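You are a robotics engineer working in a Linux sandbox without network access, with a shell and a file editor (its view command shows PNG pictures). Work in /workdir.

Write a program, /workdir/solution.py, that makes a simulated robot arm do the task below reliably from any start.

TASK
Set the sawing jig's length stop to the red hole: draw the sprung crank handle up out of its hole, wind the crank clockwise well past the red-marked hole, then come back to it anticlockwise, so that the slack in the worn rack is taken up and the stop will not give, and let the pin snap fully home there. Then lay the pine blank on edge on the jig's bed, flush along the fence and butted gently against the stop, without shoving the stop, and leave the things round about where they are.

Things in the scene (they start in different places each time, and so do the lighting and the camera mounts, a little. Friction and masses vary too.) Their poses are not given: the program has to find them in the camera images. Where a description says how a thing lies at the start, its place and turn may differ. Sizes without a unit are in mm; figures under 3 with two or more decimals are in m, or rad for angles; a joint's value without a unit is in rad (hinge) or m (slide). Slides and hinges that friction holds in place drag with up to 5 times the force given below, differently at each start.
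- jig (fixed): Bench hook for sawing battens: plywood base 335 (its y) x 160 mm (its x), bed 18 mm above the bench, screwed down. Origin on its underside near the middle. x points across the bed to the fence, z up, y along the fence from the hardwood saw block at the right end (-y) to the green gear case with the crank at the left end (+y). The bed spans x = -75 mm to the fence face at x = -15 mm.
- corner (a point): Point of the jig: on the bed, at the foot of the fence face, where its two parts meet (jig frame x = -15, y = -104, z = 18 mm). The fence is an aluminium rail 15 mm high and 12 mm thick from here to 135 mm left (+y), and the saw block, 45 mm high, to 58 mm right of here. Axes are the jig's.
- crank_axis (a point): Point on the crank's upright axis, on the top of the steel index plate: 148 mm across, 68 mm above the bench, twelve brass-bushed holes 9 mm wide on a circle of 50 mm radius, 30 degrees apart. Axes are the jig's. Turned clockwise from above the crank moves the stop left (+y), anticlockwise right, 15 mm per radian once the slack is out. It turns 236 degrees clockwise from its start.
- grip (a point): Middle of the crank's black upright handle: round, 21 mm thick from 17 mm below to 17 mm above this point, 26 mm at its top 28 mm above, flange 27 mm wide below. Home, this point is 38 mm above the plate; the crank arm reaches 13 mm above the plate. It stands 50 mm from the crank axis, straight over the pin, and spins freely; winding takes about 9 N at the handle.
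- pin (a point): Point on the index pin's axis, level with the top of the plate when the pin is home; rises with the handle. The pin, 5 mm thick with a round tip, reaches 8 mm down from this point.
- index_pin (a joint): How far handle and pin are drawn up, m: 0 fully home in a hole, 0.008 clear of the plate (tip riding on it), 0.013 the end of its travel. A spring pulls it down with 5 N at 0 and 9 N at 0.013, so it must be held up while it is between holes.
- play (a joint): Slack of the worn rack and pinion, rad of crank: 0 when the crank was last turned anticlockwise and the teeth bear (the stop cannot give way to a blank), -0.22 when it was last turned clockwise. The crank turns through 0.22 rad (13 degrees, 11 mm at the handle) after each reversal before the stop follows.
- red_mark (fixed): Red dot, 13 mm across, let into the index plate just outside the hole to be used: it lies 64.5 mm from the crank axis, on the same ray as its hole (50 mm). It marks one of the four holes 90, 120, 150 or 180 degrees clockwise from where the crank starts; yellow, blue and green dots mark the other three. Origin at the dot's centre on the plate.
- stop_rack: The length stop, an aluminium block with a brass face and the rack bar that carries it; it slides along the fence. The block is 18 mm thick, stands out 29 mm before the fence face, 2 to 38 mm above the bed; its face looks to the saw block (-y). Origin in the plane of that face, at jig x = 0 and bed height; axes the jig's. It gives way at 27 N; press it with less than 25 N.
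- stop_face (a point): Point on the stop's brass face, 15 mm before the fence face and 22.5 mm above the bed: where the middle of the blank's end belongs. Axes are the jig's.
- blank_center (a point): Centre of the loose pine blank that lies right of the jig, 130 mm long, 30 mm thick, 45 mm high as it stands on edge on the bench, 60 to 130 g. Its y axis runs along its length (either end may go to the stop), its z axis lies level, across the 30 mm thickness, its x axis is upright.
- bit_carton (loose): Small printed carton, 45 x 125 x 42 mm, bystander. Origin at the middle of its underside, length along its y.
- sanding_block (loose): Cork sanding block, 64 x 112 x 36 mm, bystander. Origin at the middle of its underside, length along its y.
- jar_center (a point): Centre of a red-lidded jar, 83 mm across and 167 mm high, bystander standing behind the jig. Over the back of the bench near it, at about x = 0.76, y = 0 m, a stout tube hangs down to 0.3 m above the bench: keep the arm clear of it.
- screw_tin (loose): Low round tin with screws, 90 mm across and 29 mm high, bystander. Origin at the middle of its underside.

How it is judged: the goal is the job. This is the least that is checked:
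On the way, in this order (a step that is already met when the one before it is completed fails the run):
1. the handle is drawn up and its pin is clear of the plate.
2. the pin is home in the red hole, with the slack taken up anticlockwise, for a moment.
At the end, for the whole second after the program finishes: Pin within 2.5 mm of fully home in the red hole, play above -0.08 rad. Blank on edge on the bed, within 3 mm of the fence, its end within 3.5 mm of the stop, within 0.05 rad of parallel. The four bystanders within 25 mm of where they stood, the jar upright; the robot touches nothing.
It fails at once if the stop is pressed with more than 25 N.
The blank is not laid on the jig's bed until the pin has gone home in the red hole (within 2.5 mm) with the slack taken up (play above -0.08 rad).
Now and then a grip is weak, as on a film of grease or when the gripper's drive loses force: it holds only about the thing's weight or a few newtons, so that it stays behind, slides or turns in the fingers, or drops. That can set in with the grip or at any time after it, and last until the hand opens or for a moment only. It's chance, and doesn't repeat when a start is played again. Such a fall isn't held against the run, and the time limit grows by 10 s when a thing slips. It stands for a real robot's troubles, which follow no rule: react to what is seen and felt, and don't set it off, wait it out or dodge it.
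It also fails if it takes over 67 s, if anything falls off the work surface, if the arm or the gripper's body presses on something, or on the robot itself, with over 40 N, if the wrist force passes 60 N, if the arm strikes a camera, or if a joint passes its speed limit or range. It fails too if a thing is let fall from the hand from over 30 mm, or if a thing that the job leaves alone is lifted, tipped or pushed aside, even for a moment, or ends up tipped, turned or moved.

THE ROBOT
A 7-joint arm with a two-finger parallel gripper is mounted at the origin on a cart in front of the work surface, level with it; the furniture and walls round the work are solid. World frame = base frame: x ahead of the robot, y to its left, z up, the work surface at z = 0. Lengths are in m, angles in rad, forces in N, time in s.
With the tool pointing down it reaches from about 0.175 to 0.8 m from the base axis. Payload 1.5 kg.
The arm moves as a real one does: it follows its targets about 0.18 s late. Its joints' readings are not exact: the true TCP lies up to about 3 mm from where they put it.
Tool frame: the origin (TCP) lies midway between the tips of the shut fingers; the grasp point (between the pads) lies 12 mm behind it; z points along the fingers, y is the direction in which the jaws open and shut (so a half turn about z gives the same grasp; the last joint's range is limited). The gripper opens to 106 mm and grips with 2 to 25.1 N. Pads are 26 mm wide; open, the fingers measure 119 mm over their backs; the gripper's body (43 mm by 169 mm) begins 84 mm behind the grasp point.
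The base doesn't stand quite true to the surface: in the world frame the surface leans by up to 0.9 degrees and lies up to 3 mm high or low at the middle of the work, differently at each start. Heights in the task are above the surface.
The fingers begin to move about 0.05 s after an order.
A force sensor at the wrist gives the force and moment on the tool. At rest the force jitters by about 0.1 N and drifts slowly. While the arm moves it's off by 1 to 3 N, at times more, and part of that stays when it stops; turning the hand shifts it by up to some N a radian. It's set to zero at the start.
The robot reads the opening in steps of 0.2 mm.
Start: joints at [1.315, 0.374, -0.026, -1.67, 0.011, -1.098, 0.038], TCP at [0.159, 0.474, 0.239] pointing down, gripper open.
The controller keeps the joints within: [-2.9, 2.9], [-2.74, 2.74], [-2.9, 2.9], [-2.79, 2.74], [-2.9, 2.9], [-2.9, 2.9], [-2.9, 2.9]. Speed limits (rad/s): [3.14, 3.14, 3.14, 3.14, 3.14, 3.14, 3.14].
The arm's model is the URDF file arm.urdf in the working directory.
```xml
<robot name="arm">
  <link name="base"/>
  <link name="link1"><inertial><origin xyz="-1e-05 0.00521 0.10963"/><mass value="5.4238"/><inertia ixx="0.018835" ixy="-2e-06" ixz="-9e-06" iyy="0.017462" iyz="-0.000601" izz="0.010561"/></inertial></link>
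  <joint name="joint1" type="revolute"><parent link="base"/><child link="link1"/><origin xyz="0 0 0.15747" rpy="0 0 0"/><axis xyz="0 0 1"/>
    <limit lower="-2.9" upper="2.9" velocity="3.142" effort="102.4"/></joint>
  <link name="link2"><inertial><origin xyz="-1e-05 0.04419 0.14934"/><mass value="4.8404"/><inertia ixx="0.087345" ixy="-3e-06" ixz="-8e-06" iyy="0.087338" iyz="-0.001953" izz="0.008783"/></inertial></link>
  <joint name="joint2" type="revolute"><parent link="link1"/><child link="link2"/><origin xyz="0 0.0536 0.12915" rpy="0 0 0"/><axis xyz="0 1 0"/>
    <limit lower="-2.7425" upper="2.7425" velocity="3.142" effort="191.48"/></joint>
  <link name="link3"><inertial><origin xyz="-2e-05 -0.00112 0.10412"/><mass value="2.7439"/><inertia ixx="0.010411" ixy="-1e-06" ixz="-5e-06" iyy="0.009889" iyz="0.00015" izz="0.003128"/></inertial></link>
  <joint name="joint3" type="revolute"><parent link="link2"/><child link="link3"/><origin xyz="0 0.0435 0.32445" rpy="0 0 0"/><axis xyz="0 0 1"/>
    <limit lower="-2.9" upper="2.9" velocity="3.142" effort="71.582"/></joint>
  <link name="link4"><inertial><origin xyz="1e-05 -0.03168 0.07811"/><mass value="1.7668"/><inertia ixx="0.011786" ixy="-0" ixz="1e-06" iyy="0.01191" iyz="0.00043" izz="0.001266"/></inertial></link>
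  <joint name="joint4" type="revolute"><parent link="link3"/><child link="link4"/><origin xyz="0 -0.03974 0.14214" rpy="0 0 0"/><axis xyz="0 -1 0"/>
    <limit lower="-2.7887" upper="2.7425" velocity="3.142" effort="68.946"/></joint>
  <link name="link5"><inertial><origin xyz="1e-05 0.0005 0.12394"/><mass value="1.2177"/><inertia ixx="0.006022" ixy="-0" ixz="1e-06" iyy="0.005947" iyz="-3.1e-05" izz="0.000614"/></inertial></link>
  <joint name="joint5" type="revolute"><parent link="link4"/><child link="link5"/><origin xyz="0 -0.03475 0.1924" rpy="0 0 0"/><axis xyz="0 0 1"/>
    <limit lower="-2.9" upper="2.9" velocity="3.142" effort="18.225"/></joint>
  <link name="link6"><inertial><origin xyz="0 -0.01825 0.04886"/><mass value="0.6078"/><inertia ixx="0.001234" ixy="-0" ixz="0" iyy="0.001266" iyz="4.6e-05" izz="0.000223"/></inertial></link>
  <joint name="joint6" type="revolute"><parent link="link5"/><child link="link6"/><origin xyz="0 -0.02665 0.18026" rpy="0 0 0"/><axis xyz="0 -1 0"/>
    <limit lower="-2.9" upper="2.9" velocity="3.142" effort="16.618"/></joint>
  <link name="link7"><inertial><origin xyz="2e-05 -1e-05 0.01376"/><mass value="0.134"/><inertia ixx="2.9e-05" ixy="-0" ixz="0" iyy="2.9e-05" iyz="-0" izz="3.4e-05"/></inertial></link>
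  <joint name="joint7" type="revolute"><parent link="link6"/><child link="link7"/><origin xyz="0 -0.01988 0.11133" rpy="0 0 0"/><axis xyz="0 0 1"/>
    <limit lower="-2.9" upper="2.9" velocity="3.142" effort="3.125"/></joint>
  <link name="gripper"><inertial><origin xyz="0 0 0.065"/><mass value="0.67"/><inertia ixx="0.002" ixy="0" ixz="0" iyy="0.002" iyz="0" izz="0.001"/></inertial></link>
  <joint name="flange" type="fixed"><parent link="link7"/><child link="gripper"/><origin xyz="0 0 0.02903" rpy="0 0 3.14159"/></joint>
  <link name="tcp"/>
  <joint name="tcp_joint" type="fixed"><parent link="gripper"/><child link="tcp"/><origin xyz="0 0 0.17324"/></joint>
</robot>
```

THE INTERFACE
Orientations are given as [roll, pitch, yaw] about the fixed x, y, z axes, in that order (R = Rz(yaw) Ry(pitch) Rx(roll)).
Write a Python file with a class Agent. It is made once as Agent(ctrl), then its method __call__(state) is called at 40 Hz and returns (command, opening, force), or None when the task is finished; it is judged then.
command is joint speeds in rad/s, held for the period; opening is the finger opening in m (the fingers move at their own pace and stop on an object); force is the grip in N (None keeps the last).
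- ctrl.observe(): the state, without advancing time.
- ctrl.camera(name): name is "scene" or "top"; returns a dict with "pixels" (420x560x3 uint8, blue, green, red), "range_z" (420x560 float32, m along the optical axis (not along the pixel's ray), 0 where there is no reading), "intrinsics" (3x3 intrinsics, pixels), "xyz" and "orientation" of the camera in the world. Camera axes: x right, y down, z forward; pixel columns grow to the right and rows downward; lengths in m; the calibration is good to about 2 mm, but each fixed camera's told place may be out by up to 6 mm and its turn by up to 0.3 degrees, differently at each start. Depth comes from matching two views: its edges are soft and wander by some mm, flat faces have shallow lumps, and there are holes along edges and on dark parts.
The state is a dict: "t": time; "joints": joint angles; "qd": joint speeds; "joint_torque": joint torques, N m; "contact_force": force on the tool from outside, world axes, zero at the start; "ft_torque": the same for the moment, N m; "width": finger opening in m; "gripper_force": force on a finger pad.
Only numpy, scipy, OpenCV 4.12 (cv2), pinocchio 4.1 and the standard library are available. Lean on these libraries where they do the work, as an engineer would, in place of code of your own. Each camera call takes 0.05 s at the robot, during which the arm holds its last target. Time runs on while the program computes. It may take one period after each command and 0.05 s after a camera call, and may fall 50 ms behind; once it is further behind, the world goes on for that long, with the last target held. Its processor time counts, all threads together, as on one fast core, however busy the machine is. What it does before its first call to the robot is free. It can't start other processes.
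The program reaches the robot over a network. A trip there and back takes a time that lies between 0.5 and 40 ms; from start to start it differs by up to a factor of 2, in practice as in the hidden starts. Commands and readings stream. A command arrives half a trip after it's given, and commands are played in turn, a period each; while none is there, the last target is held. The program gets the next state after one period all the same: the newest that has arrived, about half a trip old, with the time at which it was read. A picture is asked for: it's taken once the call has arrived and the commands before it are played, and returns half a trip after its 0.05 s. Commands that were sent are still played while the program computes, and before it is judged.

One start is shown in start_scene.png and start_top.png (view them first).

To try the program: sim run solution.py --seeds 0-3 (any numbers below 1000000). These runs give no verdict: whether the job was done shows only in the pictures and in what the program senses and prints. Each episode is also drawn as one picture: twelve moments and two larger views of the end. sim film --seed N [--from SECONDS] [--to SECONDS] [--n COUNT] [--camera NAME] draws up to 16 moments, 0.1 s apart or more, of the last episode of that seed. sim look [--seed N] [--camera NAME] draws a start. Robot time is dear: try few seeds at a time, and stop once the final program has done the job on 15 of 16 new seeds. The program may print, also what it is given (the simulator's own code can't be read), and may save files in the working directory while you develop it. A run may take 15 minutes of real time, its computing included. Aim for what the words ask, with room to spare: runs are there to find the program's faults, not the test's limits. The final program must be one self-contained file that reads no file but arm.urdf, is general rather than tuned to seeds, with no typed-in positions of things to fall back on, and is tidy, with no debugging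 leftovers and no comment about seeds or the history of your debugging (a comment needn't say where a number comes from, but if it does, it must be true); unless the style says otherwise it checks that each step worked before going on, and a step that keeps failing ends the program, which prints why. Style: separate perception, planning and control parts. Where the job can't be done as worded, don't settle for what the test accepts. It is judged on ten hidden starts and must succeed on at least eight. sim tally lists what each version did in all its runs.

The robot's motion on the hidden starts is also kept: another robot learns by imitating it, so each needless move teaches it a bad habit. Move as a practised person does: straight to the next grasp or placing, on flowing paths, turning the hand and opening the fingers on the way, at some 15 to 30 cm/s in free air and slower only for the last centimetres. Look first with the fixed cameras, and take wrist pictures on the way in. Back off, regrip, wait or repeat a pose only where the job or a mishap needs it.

```bash
cd /workdir; ls -la; sim --help; nproc; python3 -V
```

View /workdir/start_scene.png

View /workdir/start_top.png

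```text
total 680
drwxr-xr-x  3 agent agent   4096 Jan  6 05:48 .
drwxr-xr-x 23 root  root    4096 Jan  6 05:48 ..
-rw-r--r--  1 agent agent   3473 Jan  1  1970 arm.urdf
drwxr-xr-x  2 agent agent   4096 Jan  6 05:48 pics
-rw-r--r--  1 agent agent 341417 Jan  1  1970 start_scene.png
-rw-r--r--  1 agent agent 334935 Jan  1  1970 start_top.png
usage: sim [-h] {run,look,film,tally} ...

positional arguments:
  {run,look,film,tally}

options:
  -h, --help            show this help message and exit
4
Python 3.13.15
```

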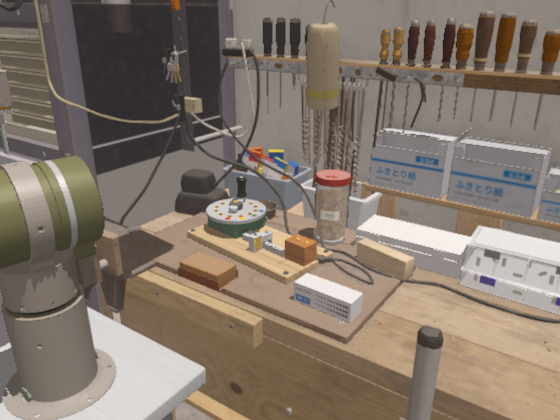

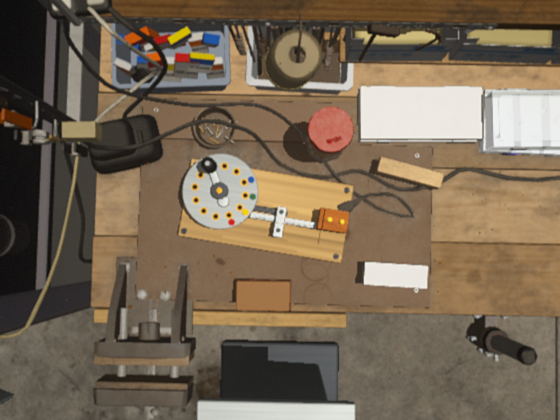

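```bash
cd /workdir; sim run --help; sim look --help; sim film --help; ls pics; cat arm.urdf | head -5; for s in 1 2 3; do sim look --seed $s; done; sim tally; python3 -c "import matplotlib" ; pip list 2>/dev/null
```

```text
usage: sim run [-h] [--seeds SEEDS] [--film] program

positional arguments:
  program

options:
  -h, --help     show this help message and exit
  --seeds SEEDS
  --film
usage: sim look [-h] [--seed SEED] [--camera CAMERA]

options:
  -h, --help       show this help message and exit
  --seed SEED
  --camera CAMERA
usage: sim film [-h] [--seed SEED] [--from START] [--to STOP] [--n N]
                [--camera CAMERA]

options:
  -h, --help       show this help message and exit
  --seed SEED
  --from START
  --to STOP
  --n N
  --camera CAMERA
<robot name="arm">
  <link name="base"/>
  <link name="link1"><inertial><origin xyz="-1e-05 0.00521 0.10963"/><mass value="5.4238"/><inertia ixx="0.018835" ixy="-2e-06" ixz="-9e-06" iyy="0.017462" iyz="-0.000601" izz="0.010561"/></inertial></link>
  <joint name="joint1" type="revolute"><parent link="base"/><child link="link1"/><origin xyz="0 0 0.15747" rpy="0 0 0"/><axis xyz="0 0 1"/>
    <limit lower="-2.9" upper="2.9" velocity="3.142" effort="102.4"/></joint>
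picture: /workdir/pics/look_1.png
picture: /workdir/pics/look_2.png
picture: /workdir/pics/look_3.png
no runs yet
Traceback (most recent call last):
  File "<string>", line 1, in <module>
    import matplotlib
ModuleNotFoundError: No module named 'matplotlib'
```

View /workdir/pics/look_1.png

View /workdir/pics/look_2.png

View /workdir/pics/look_3.png

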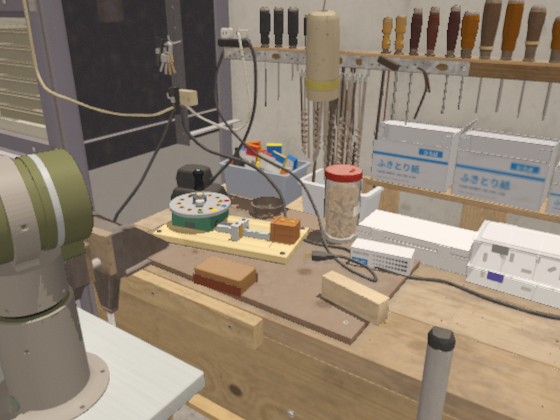

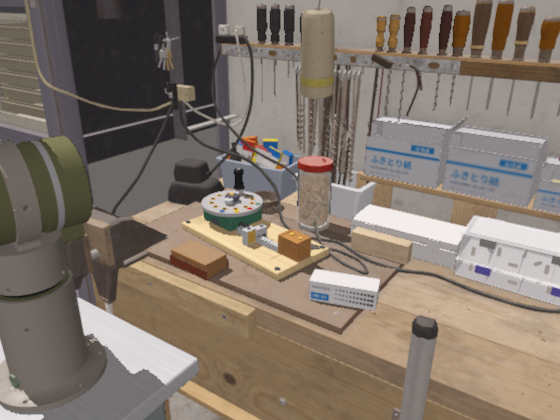

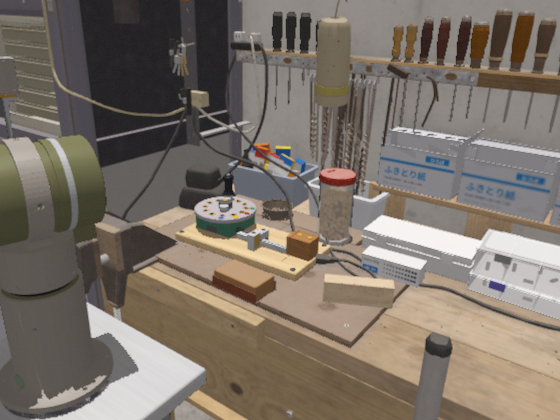

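```bash
cd /workdir; mkdir -p data; cat > cap.py <<'E'
import numpy as np, pickle, glob, time
class Agent:
    def __init__(s, ctrl):
        s.c=ctrl
    def __call__(s, st):
        d={'st':st}
        for n in ('top','scene'):
            d[n]=s.c.camera(n)
        d['top2']=s.c.camera('top'); d['scene2']=s.c.camera('scene')
        k=len(glob.glob('data/cap*.pkl'))
        pickle.dump(d,open('data/cap_%d.pkl'%int(abs(d['top']['xyz'][0])*1e7),'wb'))
        print(int(abs(d['top']['xyz'][0])*1e7), st, {n:(d[n]['xyz'],d[n]['orientation'],d[n]['intrinsics']) for n in ('top','scene')})
        return None
E
time sim run cap.py --seeds 0-11 | cut -c1-1500; ls data pics
```

```text
seed 0: ran (1.51 s)
  peaks (forces smoothed over 0.04 s; joint_speed as a share of its limit): {'wrist_N': 0.08, 'joint_speed': 0.0}
  printed:
    4651958 {'t': 0.0, 'joints': array([ 1.31536095,  0.37382243, -0.02516531, -1.67671026,  0.01270817,
           -1.09849175,  0.03781199]), 'qd': array([-0.0039109 , -0.00101726, -0.00340551, -0.00036752, -0.00034804,
            0.00345119,  0.00027228]), 'joint_torque': array([-5.36713887e-03, -2.61691682e+01, -1.72814951e+00,  9.15473165e+00,
           -6.45240829e-01,  5.30368592e-03,  3.51356056e-03]), 'contact_force': array([0., 0., 0.]), 'ft_torque': array([-0.00276809, -0.0017905 , -0.00416364]), 'gripper_force': 0.0, 'width': 0.10602} {'top': (array([ 0.46519586, -0.02021659,  1.40409312]), array([-3.07984595,  0.00678807, -1.568111  ]), array([[690.01016862,   0.        , 283.58658556],
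           [  0.        , 690.01016862, 203.91987726],
           [  0.        ,   0.        ,   1.        ]])), 'scene': (array([-0.2889906 , -0.603818  ,  0.50300609]), array([-1.96796146,  0.03747957, -0.98160449]), array([[489.86160238,   0.        , 275.14313786],
           [  0.        , 489.86160238, 212.12943091],
           [  0.        ,   0.        ,   1.        ]]))}
seed 1: ran (1.51 s)
  peaks (forces smoothed over 0.04 s; joint_speed as a share of its limit): {'wrist_N': 0.23, 'joint_speed': 0.0}
  printed:
    4819601 {'t': 0.0, 'joints': array([ 1.3155594 ,  0.3806627 , -0.02511059, -1.67666346,  0.01277026,
           -1.09837303,  0.03779798]), 'qd': array([-0.00377018,  0.0086781 ,  0.00319015, -0.00571209,  0.00345145,
           -0.00153437,  0.00123576]), 'joint_torque': array([-3.17291490e-01, -2.33334752e+01, -1.81124050e+00,  9.16856384e+00,
           -6.66644709e-01,  4.40499073e-02,  3.48215858e-03]), 'contact_force': array([0., 0., 0.]), 'ft_torque': array([ 0.00410873, -0.00940057,  0.00278126]), 'gripper_force': 0.0, 'width': 0.10602} {'top': (array([ 0.48196014, -0.01803717,  1.39745537]), array([-3.11649294, -0.0069173 , -1.59002518]), array([[690.01016862,   0.        , 283.58658556],
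           [  0.        , 690.01016862, 203.91987726],
           [  0.        ,   0.        ,   1.        ]])), 'scene': (array([-0.26658137, -0.58079404,  0.51791547]), array([-1.98170196,  0.01042595, -0.97341748]), array([[489.86160238,   0.        , 275.14313786],
           [  0.        , 489.86160238, 212.12943091],
           [  0.        ,   0.        ,   1.        ]]))}
seed 2: ran (1.51 s)
  peaks (forces smoothed over 0.04 s; joint_speed as a share of its limit): {'wrist_N': 0.24, 'joint_speed': 0.0}
  printed:
    4471176 {'t': 0.0, 'joints': array([ 1.31535118,  0.38079261, -0.02518983, -1.67655589,  0.01266432,
           -1.09824484,  0.03780352]), 'qd': array([-5.74590986e-05,  9.50997235e-03,  2.74741311e-03, -8.80078904e-03,
            3.19978457e-03, -2.25647690e-03,  8.76714233e-05]), 'joint_torque': array([ 6.84890403e-02, -2.37694703e+01, -1.69562173e+00,  9.04012301e+00,
           -6.35322914e-01,  1.98988815e-04, -4.66858326e-04]), 'contact_force': array([0., 0., 0.]), 'ft_torque': array([ 0.00103477,  0.00539845, -0.0029402 ]), 'gripper_force': 0.0, 'width': 0.10602} {'top': (array([ 0.44711764, -0.04154252,  1.42478129]), array([-3.07982928,  0.01508724, -1.6001997 ]), array([[690.01016862,   0.        , 283.58658556],
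           [  0.        , 690.01016862, 203.91987726],
           [  0.        ,   0.        ,   1.        ]])), 'scene': (array([-0.29513085, -0.60519572,  0.50472193]), array([-1.97096059,  0.00466727, -0.97226308]), array([[489.86160238,   0.        , 275.14313786],
           [  0.        , 489.86160238, 212.12943091],
           [  0.        ,   0.        ,   1.        ]]))}
seed 3: ran (1.52 s)
  peaks (forces smoothed over 0.04 s; joint_speed as a share of its limit): {'wrist_N': 0.24, 'joint_speed': 0.0}
  printed:
    4450019 {'t': 0.0, 'joints': array([ 1.31517669,  0.38076787, -0.02538898, -1.67656805,  0.01259264,
           -1.098434  ,  0.03780663]), 'qd': array([-0.00062025,  0.00988671,  0.00200262, -0.00821267,  0.00248661,
           -0.00410491,  0.0002185 ]), 'joint_torque': array([ 3.08021041e-01, -2.36835575e+01, -1.50526755e+00,  9.05025155e+00,
           -6.06695953e-01, -3.84516327e-03,  4.20726254e-03]), 'contact_force': array([0., 0., 0.]), 'ft_torque': array([-0.00273454, -0.0038015 , -0.00581315]), 'gripper_force': 0.0, 'width': 0.10602} {'top': (array([ 0.44500199, -0.03326293,  1.41702367]), array([-3.081533  ,  0.00754822, -1.58323633]), array([[690.01016862,   0.        , 283.58658556],
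           [  0.        , 690.01016862, 203.91987726],
           [  0.        ,   0.        ,   1.        ]])), 'scene': (array([-0.29180418, -0.59041969,  0.50069494]), array([-1.9568538 , -0.03011124, -0.94441214]), array([[489.86160238,   0.        , 275.14313786],
           [  0.        , 489.86160238, 212.12943091],
           [  0.        ,   0.        ,   1.        ]]))}
seed 4: ran (1.51 s)
  peaks (forces smoothed over 0.04 s; joint_speed as a share of its limit): {'wrist_N': 0.09, 'joint_speed': 0.0}
  printed:
    4790873 {'t': 0.0, 'joints': array([ 1.31548649,  0.3807371 , -0.0251423 , -1.66961465,  0.01277303,
           -1.09844135,  0.03779193]), 'qd': array([-3.27442351e-03,  9.24706509e-04, -2.65847596e-03, -2.28289136e-04,
           -7.48401941e-04, -6.36095883e-05,  4.13219050e-04]), 'joint_torque': array([-2.30510506e-01, -2.33343341e+01, -1.73538843e+00,  1.05085549e+01,
           -6.70532208e-01,  6.99628288e-02, -1.52002147e-03]), 'contact_force': array([0., 0., 0.]), 'ft_torque': array([ 0.01079745, -0.00775518,  0.01159522]), 'gripper_force': 0.0, 'width': 0.10602} {'top': (array([ 0.47908739, -0.01728699,  1.39693171]), array([-3.08595473, -0.0093993 , -1.60366111]), array([[690.01016862,   0.        , 283.58658556],
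           [  0.        , 690.01016862, 203.91987726],
           [  0.        ,   0.        ,   1.        ]])), 'scene': (array([-0.27301517, -0.57599544,  0.54081807]), array([-2.00910548e+00, -1.56433134e-03, -9.79102401e-01]), array([[489.86160238,   0.        , 275.14313786],
           [  0.        , 489.86160238, 212.12943091],
           [  0.        ,   0.        ,   1.        ]]))}
seed 5: ran (1.51 s)
  peaks (forces smoothed over 0.04 s; joint_speed as a share of its limit): {'wrist_N': 0.1, 'joint_speed': 0.0}
  printed:
    4416149 {'t': 0.0, 'joints': array([ 1.31535677,  0.38088311, -0.02517637, -1.66963177,  0.01272159,
           -1.09830509,  0.03779061]), 'qd': array([-3.22316552e-03,  1.03735204e-04, -4.50360411e-04, -1.25089417e-04,
            1.23989221e-07, -2.60065887e-03, -9.84779036e-04]), 'joint_torque': array([ 3.09456533e-03, -2.38496985e+01, -1.74505524e+00,  1.03865076e+01,
           -6.53673974e-01,  1.41174268e-02,  5.22401297e-03]), 'contact_force': array([0., 0., 0.]), 'ft_torque': array([-0.00091251,  0.0024425 ,  0.00391535]), 'gripper_force': 0.0, 'width': 0.10602} {'top': (array([ 0.4416149 , -0.03913509,  1.42254003]), array([-3.07185449,  0.01037369, -1.59067244]), array([[690.01016862,   0.        , 283.58658556],
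           [  0.        , 690.01016862, 203.91987726],
           [  0.        ,   0.        ,   1.        ]])), 'scene': (array([-0.28208166, -0.57841034,  0.49846413]), array([-1.94233331,  0.02346911, -0.98739094]), array([[489.86160238,   0.        , 275.14313786],
           [  0.        , 489.86160238, 212.12943091],
           [  0.        ,   0.        ,   1.        ]]))}
seed 6: ran (1.51 s)
  peaks (forces smoothed over 0.04 s; joint_speed as a share of its limit): {'wrist_N': 0.08, 'joint_speed': 0.0}
  printed:
    4642437 {'t': 0.0, 'joints': array([ 1.31551326,  0.37381941, -0.02507601, -1.66969039,  0.01279549,
           -1.09861109,  0.03780002]), 'qd': array([-0.00283337, -0.00123778, -0.00277709,  0.00026412, -0.00121224,
            0.00011199,  0.00089776]), 'joint_torque': array([-2.63881371e-01, -2.59500982e+01, -1.79992385e+00,  1.05724804e+01,
           -6.80294024e-01,  5.31369578e-02,  9.59247682e-04]), 'contact_force': array([0., 0., 0.]), 'ft_torque': array([0.00475027, 0.00172867, 0.00220321]), 'gripper_force': 0.0, 'width': 0.10602} {'top': (array([ 0.46424377, -0.04323749,  1.42754173]), array([-3.09512639,  0.00601814, -1.54695586]), array([[690.01016862,   0.        , 283.58658556],
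           [  0.        , 690.01016862, 203.91987726],
           [  0.        ,   0.        ,   1.        ]])), 'scene': (array([-0.2656609 , -0.57312424,  0.53983751]), array([-1.98554937,  0.02691137, -0.98319045]), array([[489.86160238,   0.        , 275.14313786],
           [  0.        , 489.86160238, 212.12943091],
           [  0.        ,   0.        ,   1.        ]]))}
seed 7: ran (1.51 s)
  peaks (forces smoothed over 0.04 s; joint_speed as a share of its limit): {'wrist_N': 0.08, 'joint_speed': 0.0}
  printed:
    4561284 {'t': 0.0, 'joints': array([ 1.3152613 ,  0.37382925, -0.02521284, -1.67668808,  0.01266316,
           -1.09827711,  0.0378009 ]), 'qd': array([-1.30396880e-03, -4.81681569e-05,  4.14354640e-04, -1.53737610e-03,
            4.13810812e-04,  1.06713064e-03, -8.86148671e-04]), 'joint_torque': array([ 1.85656276e-01, -2.63380282e+01, -1.65959140e+00,  9.11505502e+00,
           -6.29970410e-01, -2.87642613e-03,  3.79321463e-03]), 'contact_force': array([0., 0., 0.]), 'ft_torque': array([-0.00579853,  0.00388319,  0.0105198 ]), 'gripper_force': 0.0, 'width': 0.10602} {'top': (array([ 0.45612844, -0.02724003,  1.39450604]), array([-3.09071286, -0.01442548, -1.58674316]), array([[690.01016862,   0.        , 283.58658556],
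           [  0.        , 690.01016862, 203.91987726],
           [  0.        ,   0.        ,   1.        ]])), 'scene': (array([-0.30654359, -0.5989798 ,  0.49044122]), array([-1.93077208,  0.02094293, -0.99927789]), array([[489.86160238,   0.        , 275.14313786],
           [  0.        , 489.86160238, 212.12943091],
           [  0.        ,   0.        ,   1.        ]]))}
seed 8: ran (1.51 s)
  peaks (forces smoothed over 0.04 s; joint_speed as a share of its limit): {'wrist_N': 0.21, 'joint_speed': 0.0}
  printed:
    4474769 {'t': 0.0, 'joints': array([ 1.31545984,  0.3806724 , -0.02520543, -1.67664297,  0.01272637,
           -1.09835319,  0.03780577]), 'qd': array([-0.00128672,  0.00892645,  0.00092185, -0.00692557,  0.0030265 ,
           -0.00284856, -0.00171566]), 'joint_torque': array([-2.18812468e-01, -2.33837124e+01, -1.72027956e+00,  9.14652407e+00,
           -6.51533747e-01,  3.82375666e-02,  2.11470705e-04]), 'contact_force': array([0., 0., 0.]), 'ft_torque': array([-0.00118775,  0.00638839, -0.00679421]), 'gripper_force': 0.0, 'width': 0.10602} {'top': (array([ 0.44747694, -0.01257409,  1.41549956]), array([-3.07226254, -0.01376866, -1.59971593]), array([[690.01016862,   0.        , 283.58658556],
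           [  0.        , 690.01016862, 203.91987726],
           [  0.        ,   0.        ,   1.        ]])), 'scene': (array([-0.3012356 , -0.57948007,  0.529894  ]), array([-1.96781834, -0.01772497, -0.99211571]), array([[489.86160238,   0.        , 275.14313786],
           [  0.        , 489.86160238, 212.12943091],
           [  0.        ,   0.        ,   1.        ]]))}
seed 9: ran (1.51 s)
  peaks (forces smoothed over 0.04 s; joint_speed as a share of its limit): {'wrist_N': 0.08, 'joint_speed': 0.0}
  printed:
    4531456 {'t': 0.0, 'joints': array([ 1.3155248 ,  0.37381778, -0.02514327, -1.66967567,  0.01278847,
           -1.09867545,  0.03780314]), 'qd': array([-0.00353546, -0.00030029, -0.0022321 , -0.00028845, -0.00185693,
            0.00040546,  0.00042093]), 'joint_torque': array([-3.61006064e-01, -2.57299161e+01, -1.74123599e+00,  1.06219766e+01,
           -6.76690999e-01,  7.01651966e-02, -1.78762919e-03]), 'contact_force': array([0., 0., 0.]), 'ft_torque': array([ 0.00225839,  0.00667617, -0.00038849]), 'gripper_force': 0.0, 'width': 0.10602} {'top': (array([ 0.45314569, -0.01797248,  1.42080262]), array([-3.07810861,  0.00760072, -1.56062787]), array([[690.01016862,   0.        , 283.58658556],
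           [  0.        , 690.01016862, 203.91987726],
           [  0.        ,   0.        ,   1.        ]])), 'scene': (array([-0.28743801, -0.56469036,  0.51595741]), array([-1.96999167,  0.00659558, -0.99982968]), array([[489.86160238,   0.        , 275.14313786],
           [  0.        , 489.86160238, 212.12943091],
           [  0.        ,   0.        ,   1.        ]]))}
seed 10: ran (1.51 s)
  peaks (forces smoothed over 0.04 s; joint_speed as a share of its limit): {'wrist_N': 0.22, 'joint_speed': 0.0}
  printed:
    4683943 {'t': 0.0, 'joints': array([ 1.3155249 ,  0.38072953, -0.02507387, -1.6766074 ,  0.01276063,
           -1.0983255 ,  0.03779484]), 'qd': array([-0.00083704,  0.00819407,  0.00165865, -0.00730455,  0.00175609,
           -0.00322796, -0.00059105]), 'joint_torque': array([-2.49286379e-01, -2.35350335e+01, -1.82271180e+00,  9.10432180e+00,
           -6.62612902e-01,  2.51306028e-02, -1.92726847e-03]), 'contact_force': array([0., 0., 0.]), 'ft_torque': array([ 0.0066128 , -0.00672851,  0.00539052]), 'gripper_force': 0.0, 'width': 0.10602} {'top': (array([ 0.46839436, -0.03264249,  1.42946758]), array([-3.09617592, -0.00701771, -1.60014784]), array([[690.01016862,   0.        , 283.58658556],
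           [  0.        , 690.01016862, 203.91987726],
           [  0.        ,   0.        ,   1.        ]])), 'scene': (array([-0.29711163, -0.58133342,  0.51070015]), array([-1.96819022, -0.01566641, -0.98492084]), array([[489.86160238,   0.        , 275.14313786],
           [  0.        , 489.86160238, 212.12943091],
           [  0.        ,   0.        ,   1.        ]]))}
seed 11: ran (1.51 s)
  peaks (forces smoothed over 0.04 s; joint_speed as a share of its limit): {'wrist_N': 0.25, 'joint_speed': 0.0}
  printed:
    4340041 {'t': 0.0, 'joints': array([ 1.31531522,  0.38066821, -0.02534767, -1.67666549,  0.01264649,
           -1.09835664,  0.03780154]), 'qd': array([-0.00316155,  0.00708349,  0.00134965, -0.0077276 ,  0.00198877,
           -0.00400601, -0.00160188]), 'joint_torque': array([ 6.31903476e-02, -2.33551846e+01, -1.55934559e+00,  9.15492753e+00,
           -6.31532299e-01,  3.39450879e-02,  1.80711410e-03]), 'contact_force': array([0., 0., 0.]), 'ft_torque': array([ 0.00131112, -0.00984062, -0.0067146 ]), 'gripper_force': 0.0, 'width': 0.10602} {'top': (array([ 0.43400417, -0.01541907,  1.39144088]), array([-3.05561406, -0.00491756, -1.56075641]), array([[690.01016862,   0.        , 283.58658556],
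           [  0.        , 690.01016862, 203.91987726],
           [  0.        ,   0.        ,   1.        ]])), 'scene': (array([-0.30486075, -0.57329132,  0.52093575]), array([-1.98113019, -0.02624948, -0.96238021]), array([[489.86160238,   0.        , 275.14313786],
           [  0.        , 489.86160238, 212.12943091],
           [  0.        ,   0.        ,   1.        ]]))}
12 run
data:
cap_4340041.pkl
cap_4416149.pkl
cap_4450019.pkl
cap_4471176.pkl
cap_4474769.pkl
cap_4531456.pkl
cap_4561284.pkl
cap_4642437.pkl
cap_4651958.pkl
cap_4683943.pkl
cap_4790873.pkl
cap_4819601.pkl

pics:
look_1.png
look_2.png
look_3.png

real	0m27.232s
user	0m0.024s
sys	0m0.010s
```

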